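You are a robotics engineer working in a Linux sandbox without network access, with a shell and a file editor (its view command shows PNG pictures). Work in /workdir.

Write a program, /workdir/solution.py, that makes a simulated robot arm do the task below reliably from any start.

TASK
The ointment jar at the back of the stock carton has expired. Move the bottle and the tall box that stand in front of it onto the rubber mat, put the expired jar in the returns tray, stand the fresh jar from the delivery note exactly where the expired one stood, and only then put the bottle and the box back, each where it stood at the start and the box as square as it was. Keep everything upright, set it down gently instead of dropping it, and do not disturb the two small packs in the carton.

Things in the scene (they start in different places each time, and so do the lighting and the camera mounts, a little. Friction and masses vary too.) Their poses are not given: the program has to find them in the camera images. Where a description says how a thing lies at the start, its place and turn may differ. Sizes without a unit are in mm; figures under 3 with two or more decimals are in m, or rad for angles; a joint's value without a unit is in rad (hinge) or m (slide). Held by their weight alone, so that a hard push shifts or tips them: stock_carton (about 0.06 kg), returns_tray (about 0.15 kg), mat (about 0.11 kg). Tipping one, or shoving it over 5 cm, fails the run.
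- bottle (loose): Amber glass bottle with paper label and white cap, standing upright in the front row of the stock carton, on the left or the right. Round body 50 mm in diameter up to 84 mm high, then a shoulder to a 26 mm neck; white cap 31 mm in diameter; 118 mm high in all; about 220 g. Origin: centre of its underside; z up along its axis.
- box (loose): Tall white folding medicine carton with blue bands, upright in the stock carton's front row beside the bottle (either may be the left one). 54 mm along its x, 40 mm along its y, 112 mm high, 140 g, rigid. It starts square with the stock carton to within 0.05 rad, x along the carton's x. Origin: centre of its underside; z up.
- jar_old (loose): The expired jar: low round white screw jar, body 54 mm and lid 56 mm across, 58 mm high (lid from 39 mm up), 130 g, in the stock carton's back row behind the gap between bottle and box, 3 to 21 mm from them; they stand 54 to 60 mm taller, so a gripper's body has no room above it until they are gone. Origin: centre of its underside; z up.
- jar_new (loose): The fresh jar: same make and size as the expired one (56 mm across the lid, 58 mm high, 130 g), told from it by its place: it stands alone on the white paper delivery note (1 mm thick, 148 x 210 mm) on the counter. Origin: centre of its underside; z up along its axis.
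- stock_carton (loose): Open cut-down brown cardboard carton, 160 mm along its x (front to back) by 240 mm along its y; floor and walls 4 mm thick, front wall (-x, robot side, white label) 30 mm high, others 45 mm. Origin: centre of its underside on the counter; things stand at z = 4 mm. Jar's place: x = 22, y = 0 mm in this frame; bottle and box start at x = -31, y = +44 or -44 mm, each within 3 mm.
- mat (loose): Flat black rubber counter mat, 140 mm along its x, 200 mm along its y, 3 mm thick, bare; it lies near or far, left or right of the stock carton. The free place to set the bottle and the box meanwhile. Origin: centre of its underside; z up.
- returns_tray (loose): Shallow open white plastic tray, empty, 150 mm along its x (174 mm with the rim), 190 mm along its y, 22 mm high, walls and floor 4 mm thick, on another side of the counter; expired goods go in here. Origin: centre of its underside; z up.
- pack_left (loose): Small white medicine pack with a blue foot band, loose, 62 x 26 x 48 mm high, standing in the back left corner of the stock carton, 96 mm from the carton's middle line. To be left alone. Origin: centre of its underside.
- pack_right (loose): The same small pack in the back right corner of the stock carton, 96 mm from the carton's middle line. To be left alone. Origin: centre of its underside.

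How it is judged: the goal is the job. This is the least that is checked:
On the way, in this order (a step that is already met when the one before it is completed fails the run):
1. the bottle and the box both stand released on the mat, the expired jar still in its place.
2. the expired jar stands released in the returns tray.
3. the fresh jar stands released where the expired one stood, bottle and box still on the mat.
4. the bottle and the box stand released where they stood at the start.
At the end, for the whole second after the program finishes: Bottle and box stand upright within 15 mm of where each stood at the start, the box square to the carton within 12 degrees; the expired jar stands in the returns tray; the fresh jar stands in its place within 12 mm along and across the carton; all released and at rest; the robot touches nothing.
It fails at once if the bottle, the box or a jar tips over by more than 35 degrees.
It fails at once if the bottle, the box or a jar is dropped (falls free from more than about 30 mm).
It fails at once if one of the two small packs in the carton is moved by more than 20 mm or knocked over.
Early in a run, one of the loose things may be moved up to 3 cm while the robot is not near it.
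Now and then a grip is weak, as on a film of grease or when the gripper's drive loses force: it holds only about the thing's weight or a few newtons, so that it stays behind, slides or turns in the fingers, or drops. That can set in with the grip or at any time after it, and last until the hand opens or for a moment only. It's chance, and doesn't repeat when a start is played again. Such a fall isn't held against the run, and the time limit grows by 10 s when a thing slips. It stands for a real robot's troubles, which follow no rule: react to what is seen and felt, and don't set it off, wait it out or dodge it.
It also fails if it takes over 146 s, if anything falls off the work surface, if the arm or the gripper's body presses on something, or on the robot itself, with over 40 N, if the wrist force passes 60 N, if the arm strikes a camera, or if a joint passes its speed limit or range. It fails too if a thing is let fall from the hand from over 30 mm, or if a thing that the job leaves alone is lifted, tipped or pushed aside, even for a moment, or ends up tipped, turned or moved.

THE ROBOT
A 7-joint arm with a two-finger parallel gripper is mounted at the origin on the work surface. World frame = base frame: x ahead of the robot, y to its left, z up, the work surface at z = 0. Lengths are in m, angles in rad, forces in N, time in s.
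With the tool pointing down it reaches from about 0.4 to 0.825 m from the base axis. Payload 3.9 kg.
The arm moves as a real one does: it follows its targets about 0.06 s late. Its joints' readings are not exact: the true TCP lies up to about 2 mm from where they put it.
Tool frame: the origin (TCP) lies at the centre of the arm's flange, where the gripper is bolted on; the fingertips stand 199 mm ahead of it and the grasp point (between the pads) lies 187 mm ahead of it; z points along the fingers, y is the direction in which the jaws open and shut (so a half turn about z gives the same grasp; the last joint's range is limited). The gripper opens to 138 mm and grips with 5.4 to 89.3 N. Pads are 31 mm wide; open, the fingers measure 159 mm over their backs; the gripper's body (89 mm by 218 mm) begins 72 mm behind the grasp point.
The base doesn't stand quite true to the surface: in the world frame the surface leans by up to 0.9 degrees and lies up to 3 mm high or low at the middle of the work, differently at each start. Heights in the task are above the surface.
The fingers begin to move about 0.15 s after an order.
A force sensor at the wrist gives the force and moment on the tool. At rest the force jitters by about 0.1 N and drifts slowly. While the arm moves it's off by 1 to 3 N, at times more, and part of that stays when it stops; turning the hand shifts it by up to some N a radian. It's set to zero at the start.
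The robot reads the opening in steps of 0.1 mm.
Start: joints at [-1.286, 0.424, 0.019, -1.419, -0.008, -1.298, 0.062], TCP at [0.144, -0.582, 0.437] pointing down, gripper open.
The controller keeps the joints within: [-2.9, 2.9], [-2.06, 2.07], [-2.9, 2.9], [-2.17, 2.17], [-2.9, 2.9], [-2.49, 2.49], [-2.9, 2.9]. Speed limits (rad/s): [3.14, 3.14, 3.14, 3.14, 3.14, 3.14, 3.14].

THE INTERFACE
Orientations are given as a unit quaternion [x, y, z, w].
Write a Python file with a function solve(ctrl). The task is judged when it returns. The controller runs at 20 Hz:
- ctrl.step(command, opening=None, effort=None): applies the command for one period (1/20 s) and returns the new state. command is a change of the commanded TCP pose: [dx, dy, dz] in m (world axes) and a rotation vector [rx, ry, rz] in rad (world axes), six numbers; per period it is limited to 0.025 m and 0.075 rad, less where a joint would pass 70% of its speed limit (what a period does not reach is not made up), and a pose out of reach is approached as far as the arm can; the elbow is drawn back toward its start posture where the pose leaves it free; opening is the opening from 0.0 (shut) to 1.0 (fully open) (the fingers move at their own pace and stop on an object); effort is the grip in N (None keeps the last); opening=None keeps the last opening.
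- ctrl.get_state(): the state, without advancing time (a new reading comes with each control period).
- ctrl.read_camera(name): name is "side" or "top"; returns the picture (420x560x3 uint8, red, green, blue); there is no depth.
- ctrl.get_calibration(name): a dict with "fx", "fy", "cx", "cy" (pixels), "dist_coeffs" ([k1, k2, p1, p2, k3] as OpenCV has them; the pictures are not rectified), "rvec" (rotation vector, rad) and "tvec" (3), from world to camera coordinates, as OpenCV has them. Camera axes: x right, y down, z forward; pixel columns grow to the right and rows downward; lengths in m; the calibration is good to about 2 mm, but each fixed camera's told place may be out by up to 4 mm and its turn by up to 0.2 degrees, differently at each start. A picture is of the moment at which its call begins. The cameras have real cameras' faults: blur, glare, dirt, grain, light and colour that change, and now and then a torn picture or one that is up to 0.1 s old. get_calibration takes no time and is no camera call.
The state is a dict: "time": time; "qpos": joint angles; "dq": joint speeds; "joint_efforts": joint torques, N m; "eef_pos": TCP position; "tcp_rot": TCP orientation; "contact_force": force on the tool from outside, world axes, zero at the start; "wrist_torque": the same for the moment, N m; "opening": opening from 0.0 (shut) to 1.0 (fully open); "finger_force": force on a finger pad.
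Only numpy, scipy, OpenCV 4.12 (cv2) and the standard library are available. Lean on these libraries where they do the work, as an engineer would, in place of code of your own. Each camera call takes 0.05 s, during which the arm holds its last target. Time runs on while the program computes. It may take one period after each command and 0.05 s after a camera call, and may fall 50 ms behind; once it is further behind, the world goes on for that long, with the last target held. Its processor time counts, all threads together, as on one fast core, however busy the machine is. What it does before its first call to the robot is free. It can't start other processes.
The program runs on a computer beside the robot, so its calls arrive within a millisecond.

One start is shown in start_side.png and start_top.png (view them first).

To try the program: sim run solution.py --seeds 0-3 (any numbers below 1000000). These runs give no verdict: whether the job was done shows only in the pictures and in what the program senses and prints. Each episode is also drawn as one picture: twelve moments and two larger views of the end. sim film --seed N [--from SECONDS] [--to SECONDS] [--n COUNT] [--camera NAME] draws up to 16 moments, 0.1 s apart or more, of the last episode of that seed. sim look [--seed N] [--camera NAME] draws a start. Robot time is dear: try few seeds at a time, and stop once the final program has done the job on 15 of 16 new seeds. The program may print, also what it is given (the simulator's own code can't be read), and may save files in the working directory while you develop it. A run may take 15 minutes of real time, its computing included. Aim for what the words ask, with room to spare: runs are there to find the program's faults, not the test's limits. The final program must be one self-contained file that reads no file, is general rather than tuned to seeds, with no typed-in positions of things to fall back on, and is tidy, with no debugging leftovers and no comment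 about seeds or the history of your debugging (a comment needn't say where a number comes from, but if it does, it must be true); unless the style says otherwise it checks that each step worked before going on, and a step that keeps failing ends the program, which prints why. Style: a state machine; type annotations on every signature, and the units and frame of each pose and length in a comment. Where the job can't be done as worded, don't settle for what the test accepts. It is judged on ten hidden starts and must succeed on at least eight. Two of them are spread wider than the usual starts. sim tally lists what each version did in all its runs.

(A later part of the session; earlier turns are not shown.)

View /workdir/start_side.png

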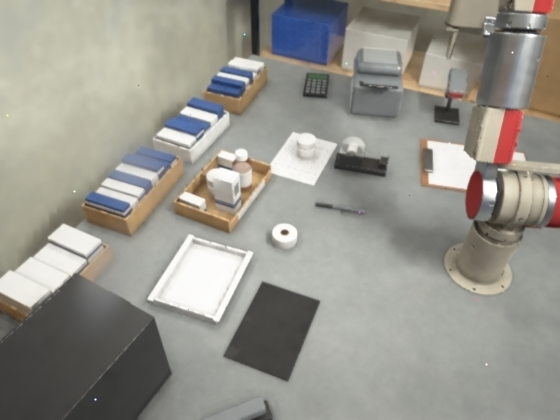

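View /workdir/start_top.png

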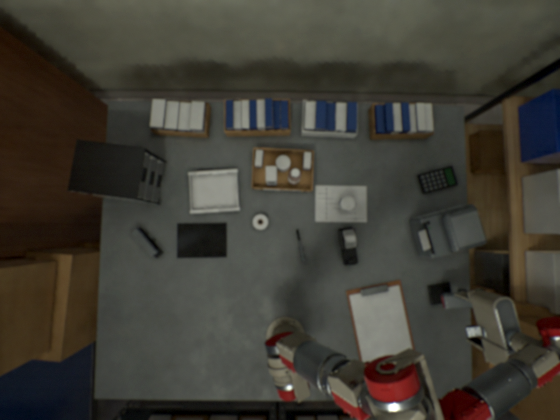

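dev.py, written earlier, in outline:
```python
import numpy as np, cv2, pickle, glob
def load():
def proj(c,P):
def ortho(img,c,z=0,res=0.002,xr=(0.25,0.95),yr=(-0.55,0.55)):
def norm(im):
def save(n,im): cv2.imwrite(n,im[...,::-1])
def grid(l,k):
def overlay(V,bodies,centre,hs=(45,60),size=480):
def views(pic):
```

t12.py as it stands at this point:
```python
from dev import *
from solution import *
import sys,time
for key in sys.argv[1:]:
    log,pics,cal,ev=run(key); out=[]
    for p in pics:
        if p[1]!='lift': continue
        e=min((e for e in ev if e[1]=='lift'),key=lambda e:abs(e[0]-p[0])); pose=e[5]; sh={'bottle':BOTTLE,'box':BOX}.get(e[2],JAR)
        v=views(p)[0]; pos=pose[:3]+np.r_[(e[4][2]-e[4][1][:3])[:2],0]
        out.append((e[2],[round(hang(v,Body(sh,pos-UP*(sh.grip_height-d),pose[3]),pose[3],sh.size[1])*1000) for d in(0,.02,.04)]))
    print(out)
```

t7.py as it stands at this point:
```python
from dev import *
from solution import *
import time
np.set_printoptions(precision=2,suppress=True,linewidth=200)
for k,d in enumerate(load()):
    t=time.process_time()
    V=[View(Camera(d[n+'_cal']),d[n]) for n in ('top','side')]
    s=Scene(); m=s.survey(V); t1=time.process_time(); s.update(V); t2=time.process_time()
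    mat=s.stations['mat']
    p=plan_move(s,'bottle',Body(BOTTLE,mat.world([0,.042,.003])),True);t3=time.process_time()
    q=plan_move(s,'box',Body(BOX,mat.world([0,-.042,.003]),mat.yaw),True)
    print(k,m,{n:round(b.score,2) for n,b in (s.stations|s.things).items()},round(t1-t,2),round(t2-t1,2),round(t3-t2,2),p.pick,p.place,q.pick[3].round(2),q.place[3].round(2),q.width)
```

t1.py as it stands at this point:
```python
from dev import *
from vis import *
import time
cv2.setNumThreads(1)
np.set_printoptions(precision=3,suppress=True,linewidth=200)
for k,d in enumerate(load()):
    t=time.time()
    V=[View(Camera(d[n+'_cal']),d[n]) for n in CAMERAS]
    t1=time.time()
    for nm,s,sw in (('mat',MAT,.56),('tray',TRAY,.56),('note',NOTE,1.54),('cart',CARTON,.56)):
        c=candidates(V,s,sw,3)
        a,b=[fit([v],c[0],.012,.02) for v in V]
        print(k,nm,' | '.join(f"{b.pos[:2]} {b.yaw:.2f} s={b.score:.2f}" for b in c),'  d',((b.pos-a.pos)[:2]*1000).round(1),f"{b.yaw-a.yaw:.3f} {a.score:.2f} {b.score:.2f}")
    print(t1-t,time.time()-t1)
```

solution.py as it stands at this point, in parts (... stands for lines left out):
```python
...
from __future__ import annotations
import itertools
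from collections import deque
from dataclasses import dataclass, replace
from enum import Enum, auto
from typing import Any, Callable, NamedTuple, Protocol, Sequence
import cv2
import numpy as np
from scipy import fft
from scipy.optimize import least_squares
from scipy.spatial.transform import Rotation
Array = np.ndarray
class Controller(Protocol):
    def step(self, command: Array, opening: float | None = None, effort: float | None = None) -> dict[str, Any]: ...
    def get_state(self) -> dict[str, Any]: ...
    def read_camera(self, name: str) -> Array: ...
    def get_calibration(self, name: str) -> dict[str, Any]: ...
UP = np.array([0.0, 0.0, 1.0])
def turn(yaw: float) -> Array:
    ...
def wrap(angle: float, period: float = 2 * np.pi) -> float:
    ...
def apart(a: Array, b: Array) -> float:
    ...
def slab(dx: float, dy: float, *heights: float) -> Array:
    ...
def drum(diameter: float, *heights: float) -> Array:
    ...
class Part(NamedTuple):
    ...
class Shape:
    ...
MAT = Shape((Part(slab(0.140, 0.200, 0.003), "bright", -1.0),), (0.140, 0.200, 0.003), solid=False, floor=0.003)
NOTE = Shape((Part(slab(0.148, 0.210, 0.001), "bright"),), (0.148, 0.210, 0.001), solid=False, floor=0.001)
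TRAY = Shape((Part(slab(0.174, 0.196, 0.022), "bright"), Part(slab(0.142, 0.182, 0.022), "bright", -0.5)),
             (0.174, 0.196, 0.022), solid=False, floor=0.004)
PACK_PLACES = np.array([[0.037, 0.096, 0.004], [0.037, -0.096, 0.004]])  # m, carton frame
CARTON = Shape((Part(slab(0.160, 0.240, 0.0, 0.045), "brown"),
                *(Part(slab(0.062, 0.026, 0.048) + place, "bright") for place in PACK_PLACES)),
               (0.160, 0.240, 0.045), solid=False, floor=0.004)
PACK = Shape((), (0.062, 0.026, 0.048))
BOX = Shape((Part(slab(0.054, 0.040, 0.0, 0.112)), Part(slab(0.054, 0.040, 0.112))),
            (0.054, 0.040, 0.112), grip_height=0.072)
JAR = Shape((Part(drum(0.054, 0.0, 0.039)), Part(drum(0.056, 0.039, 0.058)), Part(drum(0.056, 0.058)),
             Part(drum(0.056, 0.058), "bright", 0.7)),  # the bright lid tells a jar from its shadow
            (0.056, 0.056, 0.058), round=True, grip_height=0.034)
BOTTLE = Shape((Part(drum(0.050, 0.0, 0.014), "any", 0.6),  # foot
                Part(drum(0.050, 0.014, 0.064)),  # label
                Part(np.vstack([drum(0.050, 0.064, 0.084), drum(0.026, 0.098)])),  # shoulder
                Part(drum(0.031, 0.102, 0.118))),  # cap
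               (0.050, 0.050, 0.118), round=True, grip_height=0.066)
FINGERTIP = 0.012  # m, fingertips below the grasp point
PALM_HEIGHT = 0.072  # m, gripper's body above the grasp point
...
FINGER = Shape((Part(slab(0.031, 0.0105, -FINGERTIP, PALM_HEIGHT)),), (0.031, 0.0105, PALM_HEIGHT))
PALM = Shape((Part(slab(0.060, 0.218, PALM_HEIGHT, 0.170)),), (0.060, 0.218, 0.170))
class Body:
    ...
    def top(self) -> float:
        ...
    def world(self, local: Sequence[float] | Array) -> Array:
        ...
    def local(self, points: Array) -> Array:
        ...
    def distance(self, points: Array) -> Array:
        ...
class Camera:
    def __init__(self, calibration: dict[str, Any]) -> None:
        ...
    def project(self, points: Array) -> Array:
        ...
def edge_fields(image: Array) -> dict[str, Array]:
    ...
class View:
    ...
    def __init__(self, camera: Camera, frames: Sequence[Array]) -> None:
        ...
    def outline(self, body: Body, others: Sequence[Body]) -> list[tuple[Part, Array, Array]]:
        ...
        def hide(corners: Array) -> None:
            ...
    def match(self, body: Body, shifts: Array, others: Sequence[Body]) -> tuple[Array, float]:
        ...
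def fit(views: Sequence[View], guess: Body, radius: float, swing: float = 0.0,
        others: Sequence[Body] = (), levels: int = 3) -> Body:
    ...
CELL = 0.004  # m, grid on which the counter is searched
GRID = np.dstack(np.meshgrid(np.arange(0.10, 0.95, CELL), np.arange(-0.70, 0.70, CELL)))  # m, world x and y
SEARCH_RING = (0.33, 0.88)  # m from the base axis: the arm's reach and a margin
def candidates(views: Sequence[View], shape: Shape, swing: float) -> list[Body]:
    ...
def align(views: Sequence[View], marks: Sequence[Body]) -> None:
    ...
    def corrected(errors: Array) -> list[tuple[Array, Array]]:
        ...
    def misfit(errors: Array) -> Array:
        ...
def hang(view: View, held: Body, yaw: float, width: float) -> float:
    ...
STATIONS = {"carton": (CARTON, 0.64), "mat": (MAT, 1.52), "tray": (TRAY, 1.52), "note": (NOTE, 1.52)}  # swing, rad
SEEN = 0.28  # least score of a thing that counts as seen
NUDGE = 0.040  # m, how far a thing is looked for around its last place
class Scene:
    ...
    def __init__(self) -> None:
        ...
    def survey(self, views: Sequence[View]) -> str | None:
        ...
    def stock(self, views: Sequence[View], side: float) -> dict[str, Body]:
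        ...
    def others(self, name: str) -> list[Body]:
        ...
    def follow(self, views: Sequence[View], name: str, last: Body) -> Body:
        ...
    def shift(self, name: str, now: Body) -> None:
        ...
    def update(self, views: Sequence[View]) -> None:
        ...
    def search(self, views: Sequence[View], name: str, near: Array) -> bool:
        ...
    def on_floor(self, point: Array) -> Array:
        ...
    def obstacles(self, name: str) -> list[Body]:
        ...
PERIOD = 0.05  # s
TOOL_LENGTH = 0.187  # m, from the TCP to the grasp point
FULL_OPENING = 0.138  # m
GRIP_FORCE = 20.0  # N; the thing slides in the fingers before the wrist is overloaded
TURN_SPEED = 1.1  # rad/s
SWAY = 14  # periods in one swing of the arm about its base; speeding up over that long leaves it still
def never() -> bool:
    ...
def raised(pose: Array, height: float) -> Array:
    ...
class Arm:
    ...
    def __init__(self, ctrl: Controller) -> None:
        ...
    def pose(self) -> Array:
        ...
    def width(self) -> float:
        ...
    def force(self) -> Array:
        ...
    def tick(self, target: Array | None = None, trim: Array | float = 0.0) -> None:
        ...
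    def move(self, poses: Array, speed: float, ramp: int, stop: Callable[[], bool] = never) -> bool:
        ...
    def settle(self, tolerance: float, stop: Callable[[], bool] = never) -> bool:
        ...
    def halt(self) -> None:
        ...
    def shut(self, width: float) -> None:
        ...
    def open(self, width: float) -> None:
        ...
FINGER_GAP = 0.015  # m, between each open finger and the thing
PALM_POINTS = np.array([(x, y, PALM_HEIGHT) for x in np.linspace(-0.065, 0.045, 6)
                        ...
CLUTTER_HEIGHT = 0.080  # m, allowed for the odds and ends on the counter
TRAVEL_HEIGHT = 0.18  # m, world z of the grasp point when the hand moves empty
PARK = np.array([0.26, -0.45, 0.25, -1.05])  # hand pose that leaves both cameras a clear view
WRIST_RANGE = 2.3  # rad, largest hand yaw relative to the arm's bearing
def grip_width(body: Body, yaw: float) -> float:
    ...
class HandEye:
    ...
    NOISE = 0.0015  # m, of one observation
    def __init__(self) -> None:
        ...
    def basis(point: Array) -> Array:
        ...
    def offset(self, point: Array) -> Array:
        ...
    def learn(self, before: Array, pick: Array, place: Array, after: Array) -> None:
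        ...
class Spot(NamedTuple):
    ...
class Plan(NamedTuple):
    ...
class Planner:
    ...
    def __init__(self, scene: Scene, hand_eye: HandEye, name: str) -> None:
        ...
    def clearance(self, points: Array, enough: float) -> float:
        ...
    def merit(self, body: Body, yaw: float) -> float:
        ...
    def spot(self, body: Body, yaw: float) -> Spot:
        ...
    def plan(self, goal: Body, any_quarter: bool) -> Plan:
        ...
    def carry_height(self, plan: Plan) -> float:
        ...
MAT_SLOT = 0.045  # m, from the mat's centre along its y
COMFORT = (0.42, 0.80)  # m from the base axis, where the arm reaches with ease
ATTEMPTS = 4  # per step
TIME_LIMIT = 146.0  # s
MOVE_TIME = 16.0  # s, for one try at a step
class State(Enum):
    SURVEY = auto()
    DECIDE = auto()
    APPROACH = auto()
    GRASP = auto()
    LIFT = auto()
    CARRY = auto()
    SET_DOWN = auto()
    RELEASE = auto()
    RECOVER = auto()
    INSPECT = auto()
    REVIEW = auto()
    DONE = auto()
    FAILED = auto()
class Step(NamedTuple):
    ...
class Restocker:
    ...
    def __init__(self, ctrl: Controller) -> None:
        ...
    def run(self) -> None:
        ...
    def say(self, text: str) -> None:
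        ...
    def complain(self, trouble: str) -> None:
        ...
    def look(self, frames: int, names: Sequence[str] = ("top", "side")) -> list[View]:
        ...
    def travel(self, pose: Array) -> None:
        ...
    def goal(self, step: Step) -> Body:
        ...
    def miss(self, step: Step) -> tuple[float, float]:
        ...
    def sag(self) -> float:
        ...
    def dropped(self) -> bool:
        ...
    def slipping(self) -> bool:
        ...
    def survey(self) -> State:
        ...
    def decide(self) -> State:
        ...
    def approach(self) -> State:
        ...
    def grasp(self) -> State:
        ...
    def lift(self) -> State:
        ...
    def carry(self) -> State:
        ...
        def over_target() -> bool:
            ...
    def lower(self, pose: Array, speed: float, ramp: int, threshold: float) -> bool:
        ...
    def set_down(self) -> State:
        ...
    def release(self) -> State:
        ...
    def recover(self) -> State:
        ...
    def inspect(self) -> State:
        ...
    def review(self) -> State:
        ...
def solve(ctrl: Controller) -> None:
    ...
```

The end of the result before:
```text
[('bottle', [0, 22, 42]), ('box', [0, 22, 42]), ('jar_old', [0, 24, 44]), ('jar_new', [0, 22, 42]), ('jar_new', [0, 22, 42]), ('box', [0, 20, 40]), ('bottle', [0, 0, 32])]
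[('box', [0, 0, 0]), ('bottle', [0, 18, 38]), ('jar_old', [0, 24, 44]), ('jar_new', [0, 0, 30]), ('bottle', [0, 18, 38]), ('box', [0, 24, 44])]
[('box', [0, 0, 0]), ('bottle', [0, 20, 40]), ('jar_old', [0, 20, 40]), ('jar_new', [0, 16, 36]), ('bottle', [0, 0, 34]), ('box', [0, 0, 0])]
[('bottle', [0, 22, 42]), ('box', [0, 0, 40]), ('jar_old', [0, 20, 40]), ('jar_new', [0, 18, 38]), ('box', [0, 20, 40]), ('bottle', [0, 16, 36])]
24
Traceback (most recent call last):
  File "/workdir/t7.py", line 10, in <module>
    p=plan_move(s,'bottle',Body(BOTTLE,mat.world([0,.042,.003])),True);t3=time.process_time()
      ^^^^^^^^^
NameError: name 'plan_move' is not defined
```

```bash
cd /workdir; cat > t13.py <<'E'
from dev import *
from solution import *
np.set_printoptions(precision=0,suppress=True,linewidth=250)
zs=np.arange(0,.112,.003)
print((zs*1000).astype(int))
for key in '55952 06008 09024 13293'.split():
    log,pics,cal,ev=run(key); v=views(pics[0])[1]; b=Body(BOX,*ev[0][3]['box'])
    P=b.world([[-.027,0,z] for z in zs]); P=b.world([[-.015,.02,z] for z in zs]); c=cv2.remap(v.image,v.camera.project(P[None]),None,cv2.INTER_LINEAR)[0]
    print((100*c[:,0]/c[:,0].max()).astype(int))
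E
python3 t13.py
```

```text
[  0   3   6   9  12  15  18  21  24  27  30  33  36  39  42  45  48  51  54  57  60  63  66  69  72  75  78  81  84  87  90  93  96  99 102 105 108 111]
[ 77  79  84  88  91  92  94  93  88  74  52  46  53  61  75  90  95  97  97  97  97  97  97  97  97  97  97  97  97  97  97  96  96  95  95  95  95 100]
[ 98  99 100 100 100 100  99  93  82  69  73  76  87  96  99  99  99  99  99  99  99  99  99  99 100 100 100 100 100 100 100 100 100 100 100 100 100 100]
[ 55  57  58  60  62  64  64  60  51  45  45  50  55  64  69  71  71  71  71  71  71  70  70  71  71  72  71  72  72  73  73  73  73  73  74  76  85 100]
[ 79  82  83  83  84  84  80  68  57  52  56  62  75  85  90  91  92  92  92  93  93  93  94  94  94  94  94  94  94  94  94  93  94  94  94  95  97 100]
```

```bash
cd /workdir; python3 - <<'E'
s=open('solution.py').read()
s=s.replace('''BOX = Shape((Part(slab(0.054, 0.040, 0.0, 0.112)), Part(slab(0.054, 0.040, 0.112))),''','''BOX = Shape((Part(slab(0.054, 0.040, 0.0, 0.024)), Part(slab(0.054, 0.040, 0.024, 0.037)),  # foot, blue band
             Part(slab(0.054, 0.040, 0.037, 0.112)), Part(slab(0.054, 0.040, 0.112))),''')
open('solution.py','w').write(s)
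E
python3 t12.py 55952 06008 09024 13293
cat > t7.py <<'E'
from dev import *
from solution import *
import time
np.set_printoptions(precision=0,suppress=True,linewidth=200)
L=[]
for k,d in enumerate(load()):
    t=time.process_time()
    V=[View(Camera(d[n+'_cal']),d[n]) for n in ('top','side')]
    s=Scene(); m=s.survey(V); t1=time.process_time()
    g=Body(JAR,s.stations['note'].world([0,0,.001]))
    ticks=np.arange(-.075,.0751,.002);sh=np.array([(x,y,0) for x in ticks for y in ticks if np.hypot(x,y)<.076])
    r=[v.match(g,sh,[]) for v in V]; sc=sum(a for a,b in r)/sum(b for a,b in r)
    i=sc.argmax(); far=np.linalg.norm(sh-sh[i],axis=1)>.016; j=np.where(far,sc,-9).argmax()
    both=[sum(b.score for n,b in s.stock(V,sd).items() if n!='jar_old') for sd in(1,-1)]
    print(k,m,' '.join(f"{b.score:.2f}" for n,b in (s.stations|s.things).items()),f"t{t1-t:.1f} 2nd {sc[j]:.2f} side {abs(both[0]-both[1]):.2f}",*[h.pos[:2]*1000 for h in s.homes.values()],f"{s.things['box'].yaw-s.stations['carton'].yaw:.2f}",s.stations['note'].local(s.things['jar_new'].pos)[:2]*1000, [f"{np.hypot(*b.pos[:2]):.2f}" for b in s.stations.values()])
    L+=overlay(V,[s.things['jar_new']],s.things['jar_new'].pos+[0,0,.03],(25,35),180)
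save('z2.png',grid(L[28:],8))
E
python3 t7.py
```

View /workdir/z2.png

```text
[('bottle', [0, 22, 42]), ('box', [0, 22, 42]), ('jar_old', [0, 24, 44]), ('jar_new', [0, 22, 42]), ('jar_new', [0, 22, 42]), ('box', [0, 18, 38]), ('bottle', [0, 0, 32])]
[('box', [0, 20, 40]), ('bottle', [0, 18, 38]), ('jar_old', [0, 24, 44]), ('jar_new', [0, 0, 30]), ('bottle', [0, 18, 38]), ('box', [0, 24, 44])]
[('box', [0, 16, 38]), ('bottle', [0, 20, 40]), ('jar_old', [0, 20, 40]), ('jar_new', [0, 16, 36]), ('bottle', [0, 0, 34]), ('box', [0, 16, 36])]
[('bottle', [0, 22, 42]), ('box', [0, 20, 40]), ('jar_old', [0, 20, 40]), ('jar_new', [0, 18, 38]), ('box', [0, 18, 38]), ('bottle', [0, 16, 36])]
0 None 0.92 1.26 0.80 1.21 0.56 0.79 0.95 0.73 t1.6 2nd 0.26 side 0.73 [-29. -42.] [-32.  45.] [21.  0.] 0.00 [ -0. -10.] ['0.61', '0.51', '0.53', '0.60']
1 None 0.92 1.26 0.76 1.28 0.64 0.86 0.85 0.64 t1.1 2nd 0.38 side 0.81 [-33.  49.] [-33. -44.] [21.  2.] 0.05 [ 4. 26.] ['0.64', '0.62', '0.50', '0.67']
2 None 0.93 1.27 0.75 1.26 0.71 0.73 1.05 0.49 t1.2 2nd 0.23 side 0.71 [-31. -43.] [-35.  45.] [22.  1.] -0.06 [-10.  15.] ['0.60', '0.63', '0.43', '0.60']
3 None 0.88 1.27 0.82 1.23 0.54 0.72 1.09 0.80 t1.1 2nd 0.24 side 0.64 [-33. -43.] [-31.  46.] [21.  0.] 0.00 [ 5. -6.] ['0.68', '0.72', '0.58', '0.46']
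4 None 0.81 1.22 0.73 1.20 0.63 0.80 0.93 0.46 t1.2 2nd 0.30 side 0.74 [-30. -44.] [-29.  42.] [24. -1.] -0.02 [-8. 26.] ['0.68', '0.68', '0.57', '0.51']
5 None 0.88 1.34 0.77 1.13 0.74 0.68 0.93 0.39 t0.9 2nd 0.24 side 0.80 [-32. -43.] [-28.  41.] [23. -2.] -0.07 [-7. 19.] ['0.62', '0.45', '0.60', '0.62']
6 None 0.82 1.30 0.75 1.19 0.59 0.64 0.98 0.46 t1.0 2nd 0.29 side 0.49 [-32.  42.] [-35. -41.] [21.  1.] -0.02 [  8. -17.] ['0.69', '0.67', '0.50', '0.47']
7 None 0.99 1.26 0.68 0.97 0.61 0.81 0.95 0.52 t1.0 2nd 0.21 side 0.78 [-35. -47.] [-34.  42.] [21. -3.] 0.00 [-15.  -6.] ['0.67', '0.53', '0.61', '0.50']
8 None 0.88 1.24 0.79 1.13 0.63 0.78 1.07 0.71 t0.9 2nd 0.31 side 0.71 [-32.  43.] [-34. -43.] [23.  0.] 0.02 [-1.  3.] ['0.67', '0.61', '0.44', '0.45']
9 None 0.87 1.30 0.64 0.97 0.76 0.74 0.83 0.57 t0.9 2nd 0.21 side 0.87 [-31. -43.] [-29.  47.] [22. -0.] -0.05 [-17. -22.] ['0.59', '0.56', '0.63', '0.46']
10 None 0.91 1.26 0.80 1.25 0.71 0.85 0.95 0.77 t0.9 2nd 0.25 side 0.78 [-31.  47.] [-33. -43.] [22. -0.] -0.02 [ -9. -21.] ['0.65', '0.42', '0.71', '0.58']
11 None 0.95 1.28 0.81 1.25 0.59 0.75 1.00 0.52 t0.9 2nd 0.30 side 0.76 [-31. -43.] [-28.  46.] [24. -0.] -0.05 [-15.  15.] ['0.64', '0.44', '0.65', '0.68']
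12 None 0.93 1.18 0.63 1.25 0.52 0.70 1.01 0.70 t0.8 2nd 0.27 side 0.56 [-31. -45.] [-31.  44.] [23. -1.] -0.04 [ -3. -21.] ['0.68', '0.44', '0.65', '0.69']
13 None 0.87 1.25 0.77 0.97 0.56 0.79 1.05 0.86 t0.9 2nd 0.31 side 0.75 [-27.  42.] [-35. -44.] [22.  0.] -0.03 [  2. -26.] ['0.64', '0.64', '0.43', '0.50']
14 None 0.89 1.28 0.69 1.08 0.54 0.72 1.04 0.56 t0.8 2nd 0.23 side 0.66 [-32.  44.] [-34. -42.] [22. -1.] -0.05 [-9. 16.] ['0.63', '0.42', '0.55', '0.68']
15 None 0.90 1.30 0.77 1.12 0.43 0.73 0.93 0.44 t0.9 2nd 0.29 side 0.66 [-34. -44.] [-33.  41.] [22. -1.] -0.07 [20. 23.] ['0.66', '0.45', '0.70', '0.63']
16 None 0.91 1.26 0.76 1.24 0.43 0.69 1.12 0.62 t0.8 2nd 0.24 side 0.61 [-32. -45.] [-29.  46.] [23. -1.] 0.03 [-13. -12.] ['0.56', '0.59', '0.43', '0.56']
17 None 0.85 1.25 0.70 1.29 0.66 0.84 0.95 0.65 t0.8 2nd 0.39 side 0.70 [-30.  42.] [-34. -46.] [21.  0.] 0.04 [ 6. 10.] ['0.68', '0.44', '0.66', '0.64']
18 None 0.92 1.26 0.80 1.27 0.58 0.83 1.03 0.54 t0.8 2nd 0.28 side 0.79 [-32.  41.] [-34. -44.] [20.  1.] -0.03 [ 8. 13.] ['0.59', '0.51', '0.45', '0.61']
19 None 0.82 1.27 0.84 1.21 0.62 0.67 0.86 0.44 t0.9 2nd 0.23 side 0.73 [-33. -45.] [-31.  42.] [23. -2.] 0.03 [-7.  8.] ['0.66', '0.47', '0.69', '0.48']
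20 None 0.93 1.27 0.78 1.31 0.63 0.77 1.03 0.55 t0.9 2nd 0.37 side 0.65 [-32.  42.] [-33. -43.] [21. -1.] 0.06 [ 0. 10.] ['0.67', '0.70', '0.48', '0.50']
21 None 0.82 1.24 0.65 1.22 0.48 0.65 0.96 0.71 t0.9 2nd 0.25 side 0.56 [-29.  40.] [-30. -43.] [22.  2.] -0.05 [ 1. -7.] ['0.66', '0.54', '0.47', '0.67']
22 None 0.92 1.21 0.80 1.30 0.50 0.71 0.98 0.41 t1.0 2nd 0.32 side 0.37 [-34.  45.] [-31. -43.] [21.  2.] 0.02 [15. 16.] ['0.65', '0.67', '0.43', '0.43']
23 None 0.93 1.22 0.80 1.30 0.48 0.68 1.15 0.60 t0.9 2nd 0.28 side 0.57 [-29. -47.] [-30.  45.] [24. -1.] 0.02 [-10. -19.] ['0.57', '0.49', '0.63', '0.51']
24 None 0.90 1.26 0.72 1.34 0.59 0.72 0.97 0.66 t1.0 2nd 0.32 side 0.56 [-30.  42.] [-34. -43.] [21.  2.] 0.00 [ 3. 19.] ['0.67', '0.61', '0.50', '0.57']
25 None 0.92 1.26 0.79 1.29 0.48 0.73 0.92 0.55 t1.0 2nd 0.32 side 0.71 [-30. -48.] [-29.  43.] [23. -2.] -0.03 [-19. -24.] ['0.67', '0.64', '0.45', '0.47']
26 None 0.85 1.31 0.70 1.11 0.63 0.80 1.00 0.57 t1.1 2nd 0.21 side 0.69 [-32.  45.] [-31. -47.] [22.  1.] -0.02 [ 8. 23.] ['0.66', '0.43', '0.45', '0.69']
27 None 0.91 1.25 0.77 1.24 0.60 0.72 1.08 0.54 t1.0 2nd 0.22 side 0.73 [-35. -41.] [-34.  43.] [23. -0.] -0.07 [-13. -25.] ['0.61', '0.46', '0.68', '0.48']
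28 None 0.82 1.28 0.81 1.25 0.43 0.65 1.14 0.66 t1.2 2nd 0.29 side 0.47 [-33. -46.] [-34.  44.] [22. -1.] 0.08 [-14.  -0.] ['0.67', '0.60', '0.45', '0.56']
29 None 0.95 1.08 0.73 1.07 0.66 0.69 1.08 0.83 t1.2 2nd 0.31 side 0.65 [-33. -45.] [-35.  47.] [21.  0.] -0.02 [ 19. -16.] ['0.61', '0.70', '0.44', '0.45']
30 None 0.94 1.26 0.75 1.34 0.60 0.82 1.03 0.63 t1.1 2nd 0.29 side 0.77 [-36.  46.] [-31. -42.] [22.  6.] -0.03 [ -8. -13.] ['0.57', '0.61', '0.43', '0.48']
31 jar_new 0.76 1.20 0.64 0.76 0.59 0.70 1.02 0.16 t0.9 2nd 0.16 side 0.65 [-32. -48.] [-32.  45.] [23. -1.] 0.04 [-48.  44.] ['0.69', '0.68', '0.71', '0.77']
32 None 0.95 1.29 0.79 1.31 0.63 0.80 1.06 0.49 t1.0 2nd 0.31 side 0.76 [-37. -49.] [-36.  44.] [21. -1.] -0.03 [7. 4.] ['0.51', '0.58', '0.46', '0.45']
33 None 0.92 1.22 0.77 1.33 0.67 0.87 0.89 0.65 t1.0 2nd 0.39 side 0.78 [-30.  43.] [-36. -44.] [20.  1.] 0.00 [ 8. 13.] ['0.64', '0.64', '0.46', '0.54']
34 None 0.93 1.22 0.75 1.12 0.55 0.69 0.93 0.80 t1.0 2nd 0.30 side 0.77 [-36. -42.] [-31.  45.] [20. -1.] -0.06 [-8. -5.] ['0.68', '0.52', '0.65', '0.44']
35 None 1.00 1.28 0.77 1.33 0.68 0.84 1.02 0.62 t0.9 2nd 0.24 side 0.78 [-30. -41.] [-33.  43.] [21. -0.] -0.04 [-18.  11.] ['0.66', '0.43', '0.51', '0.71']
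36 None 0.93 1.28 0.85 1.06 0.51 0.65 1.07 0.62 t1.0 2nd 0.48 side 0.57 [-33. -46.] [-35.  43.] [22. -1.] -0.03 [15. 29.] ['0.67', '0.69', '0.59', '0.46']
37 None 0.93 1.32 0.82 1.16 0.80 0.69 0.98 0.53 t1.1 2nd 0.32 side 0.83 [-34. -46.] [-33.  48.] [21.  0.] -0.04 [ -9. -10.] ['0.62', '0.48', '0.70', '0.51']
```

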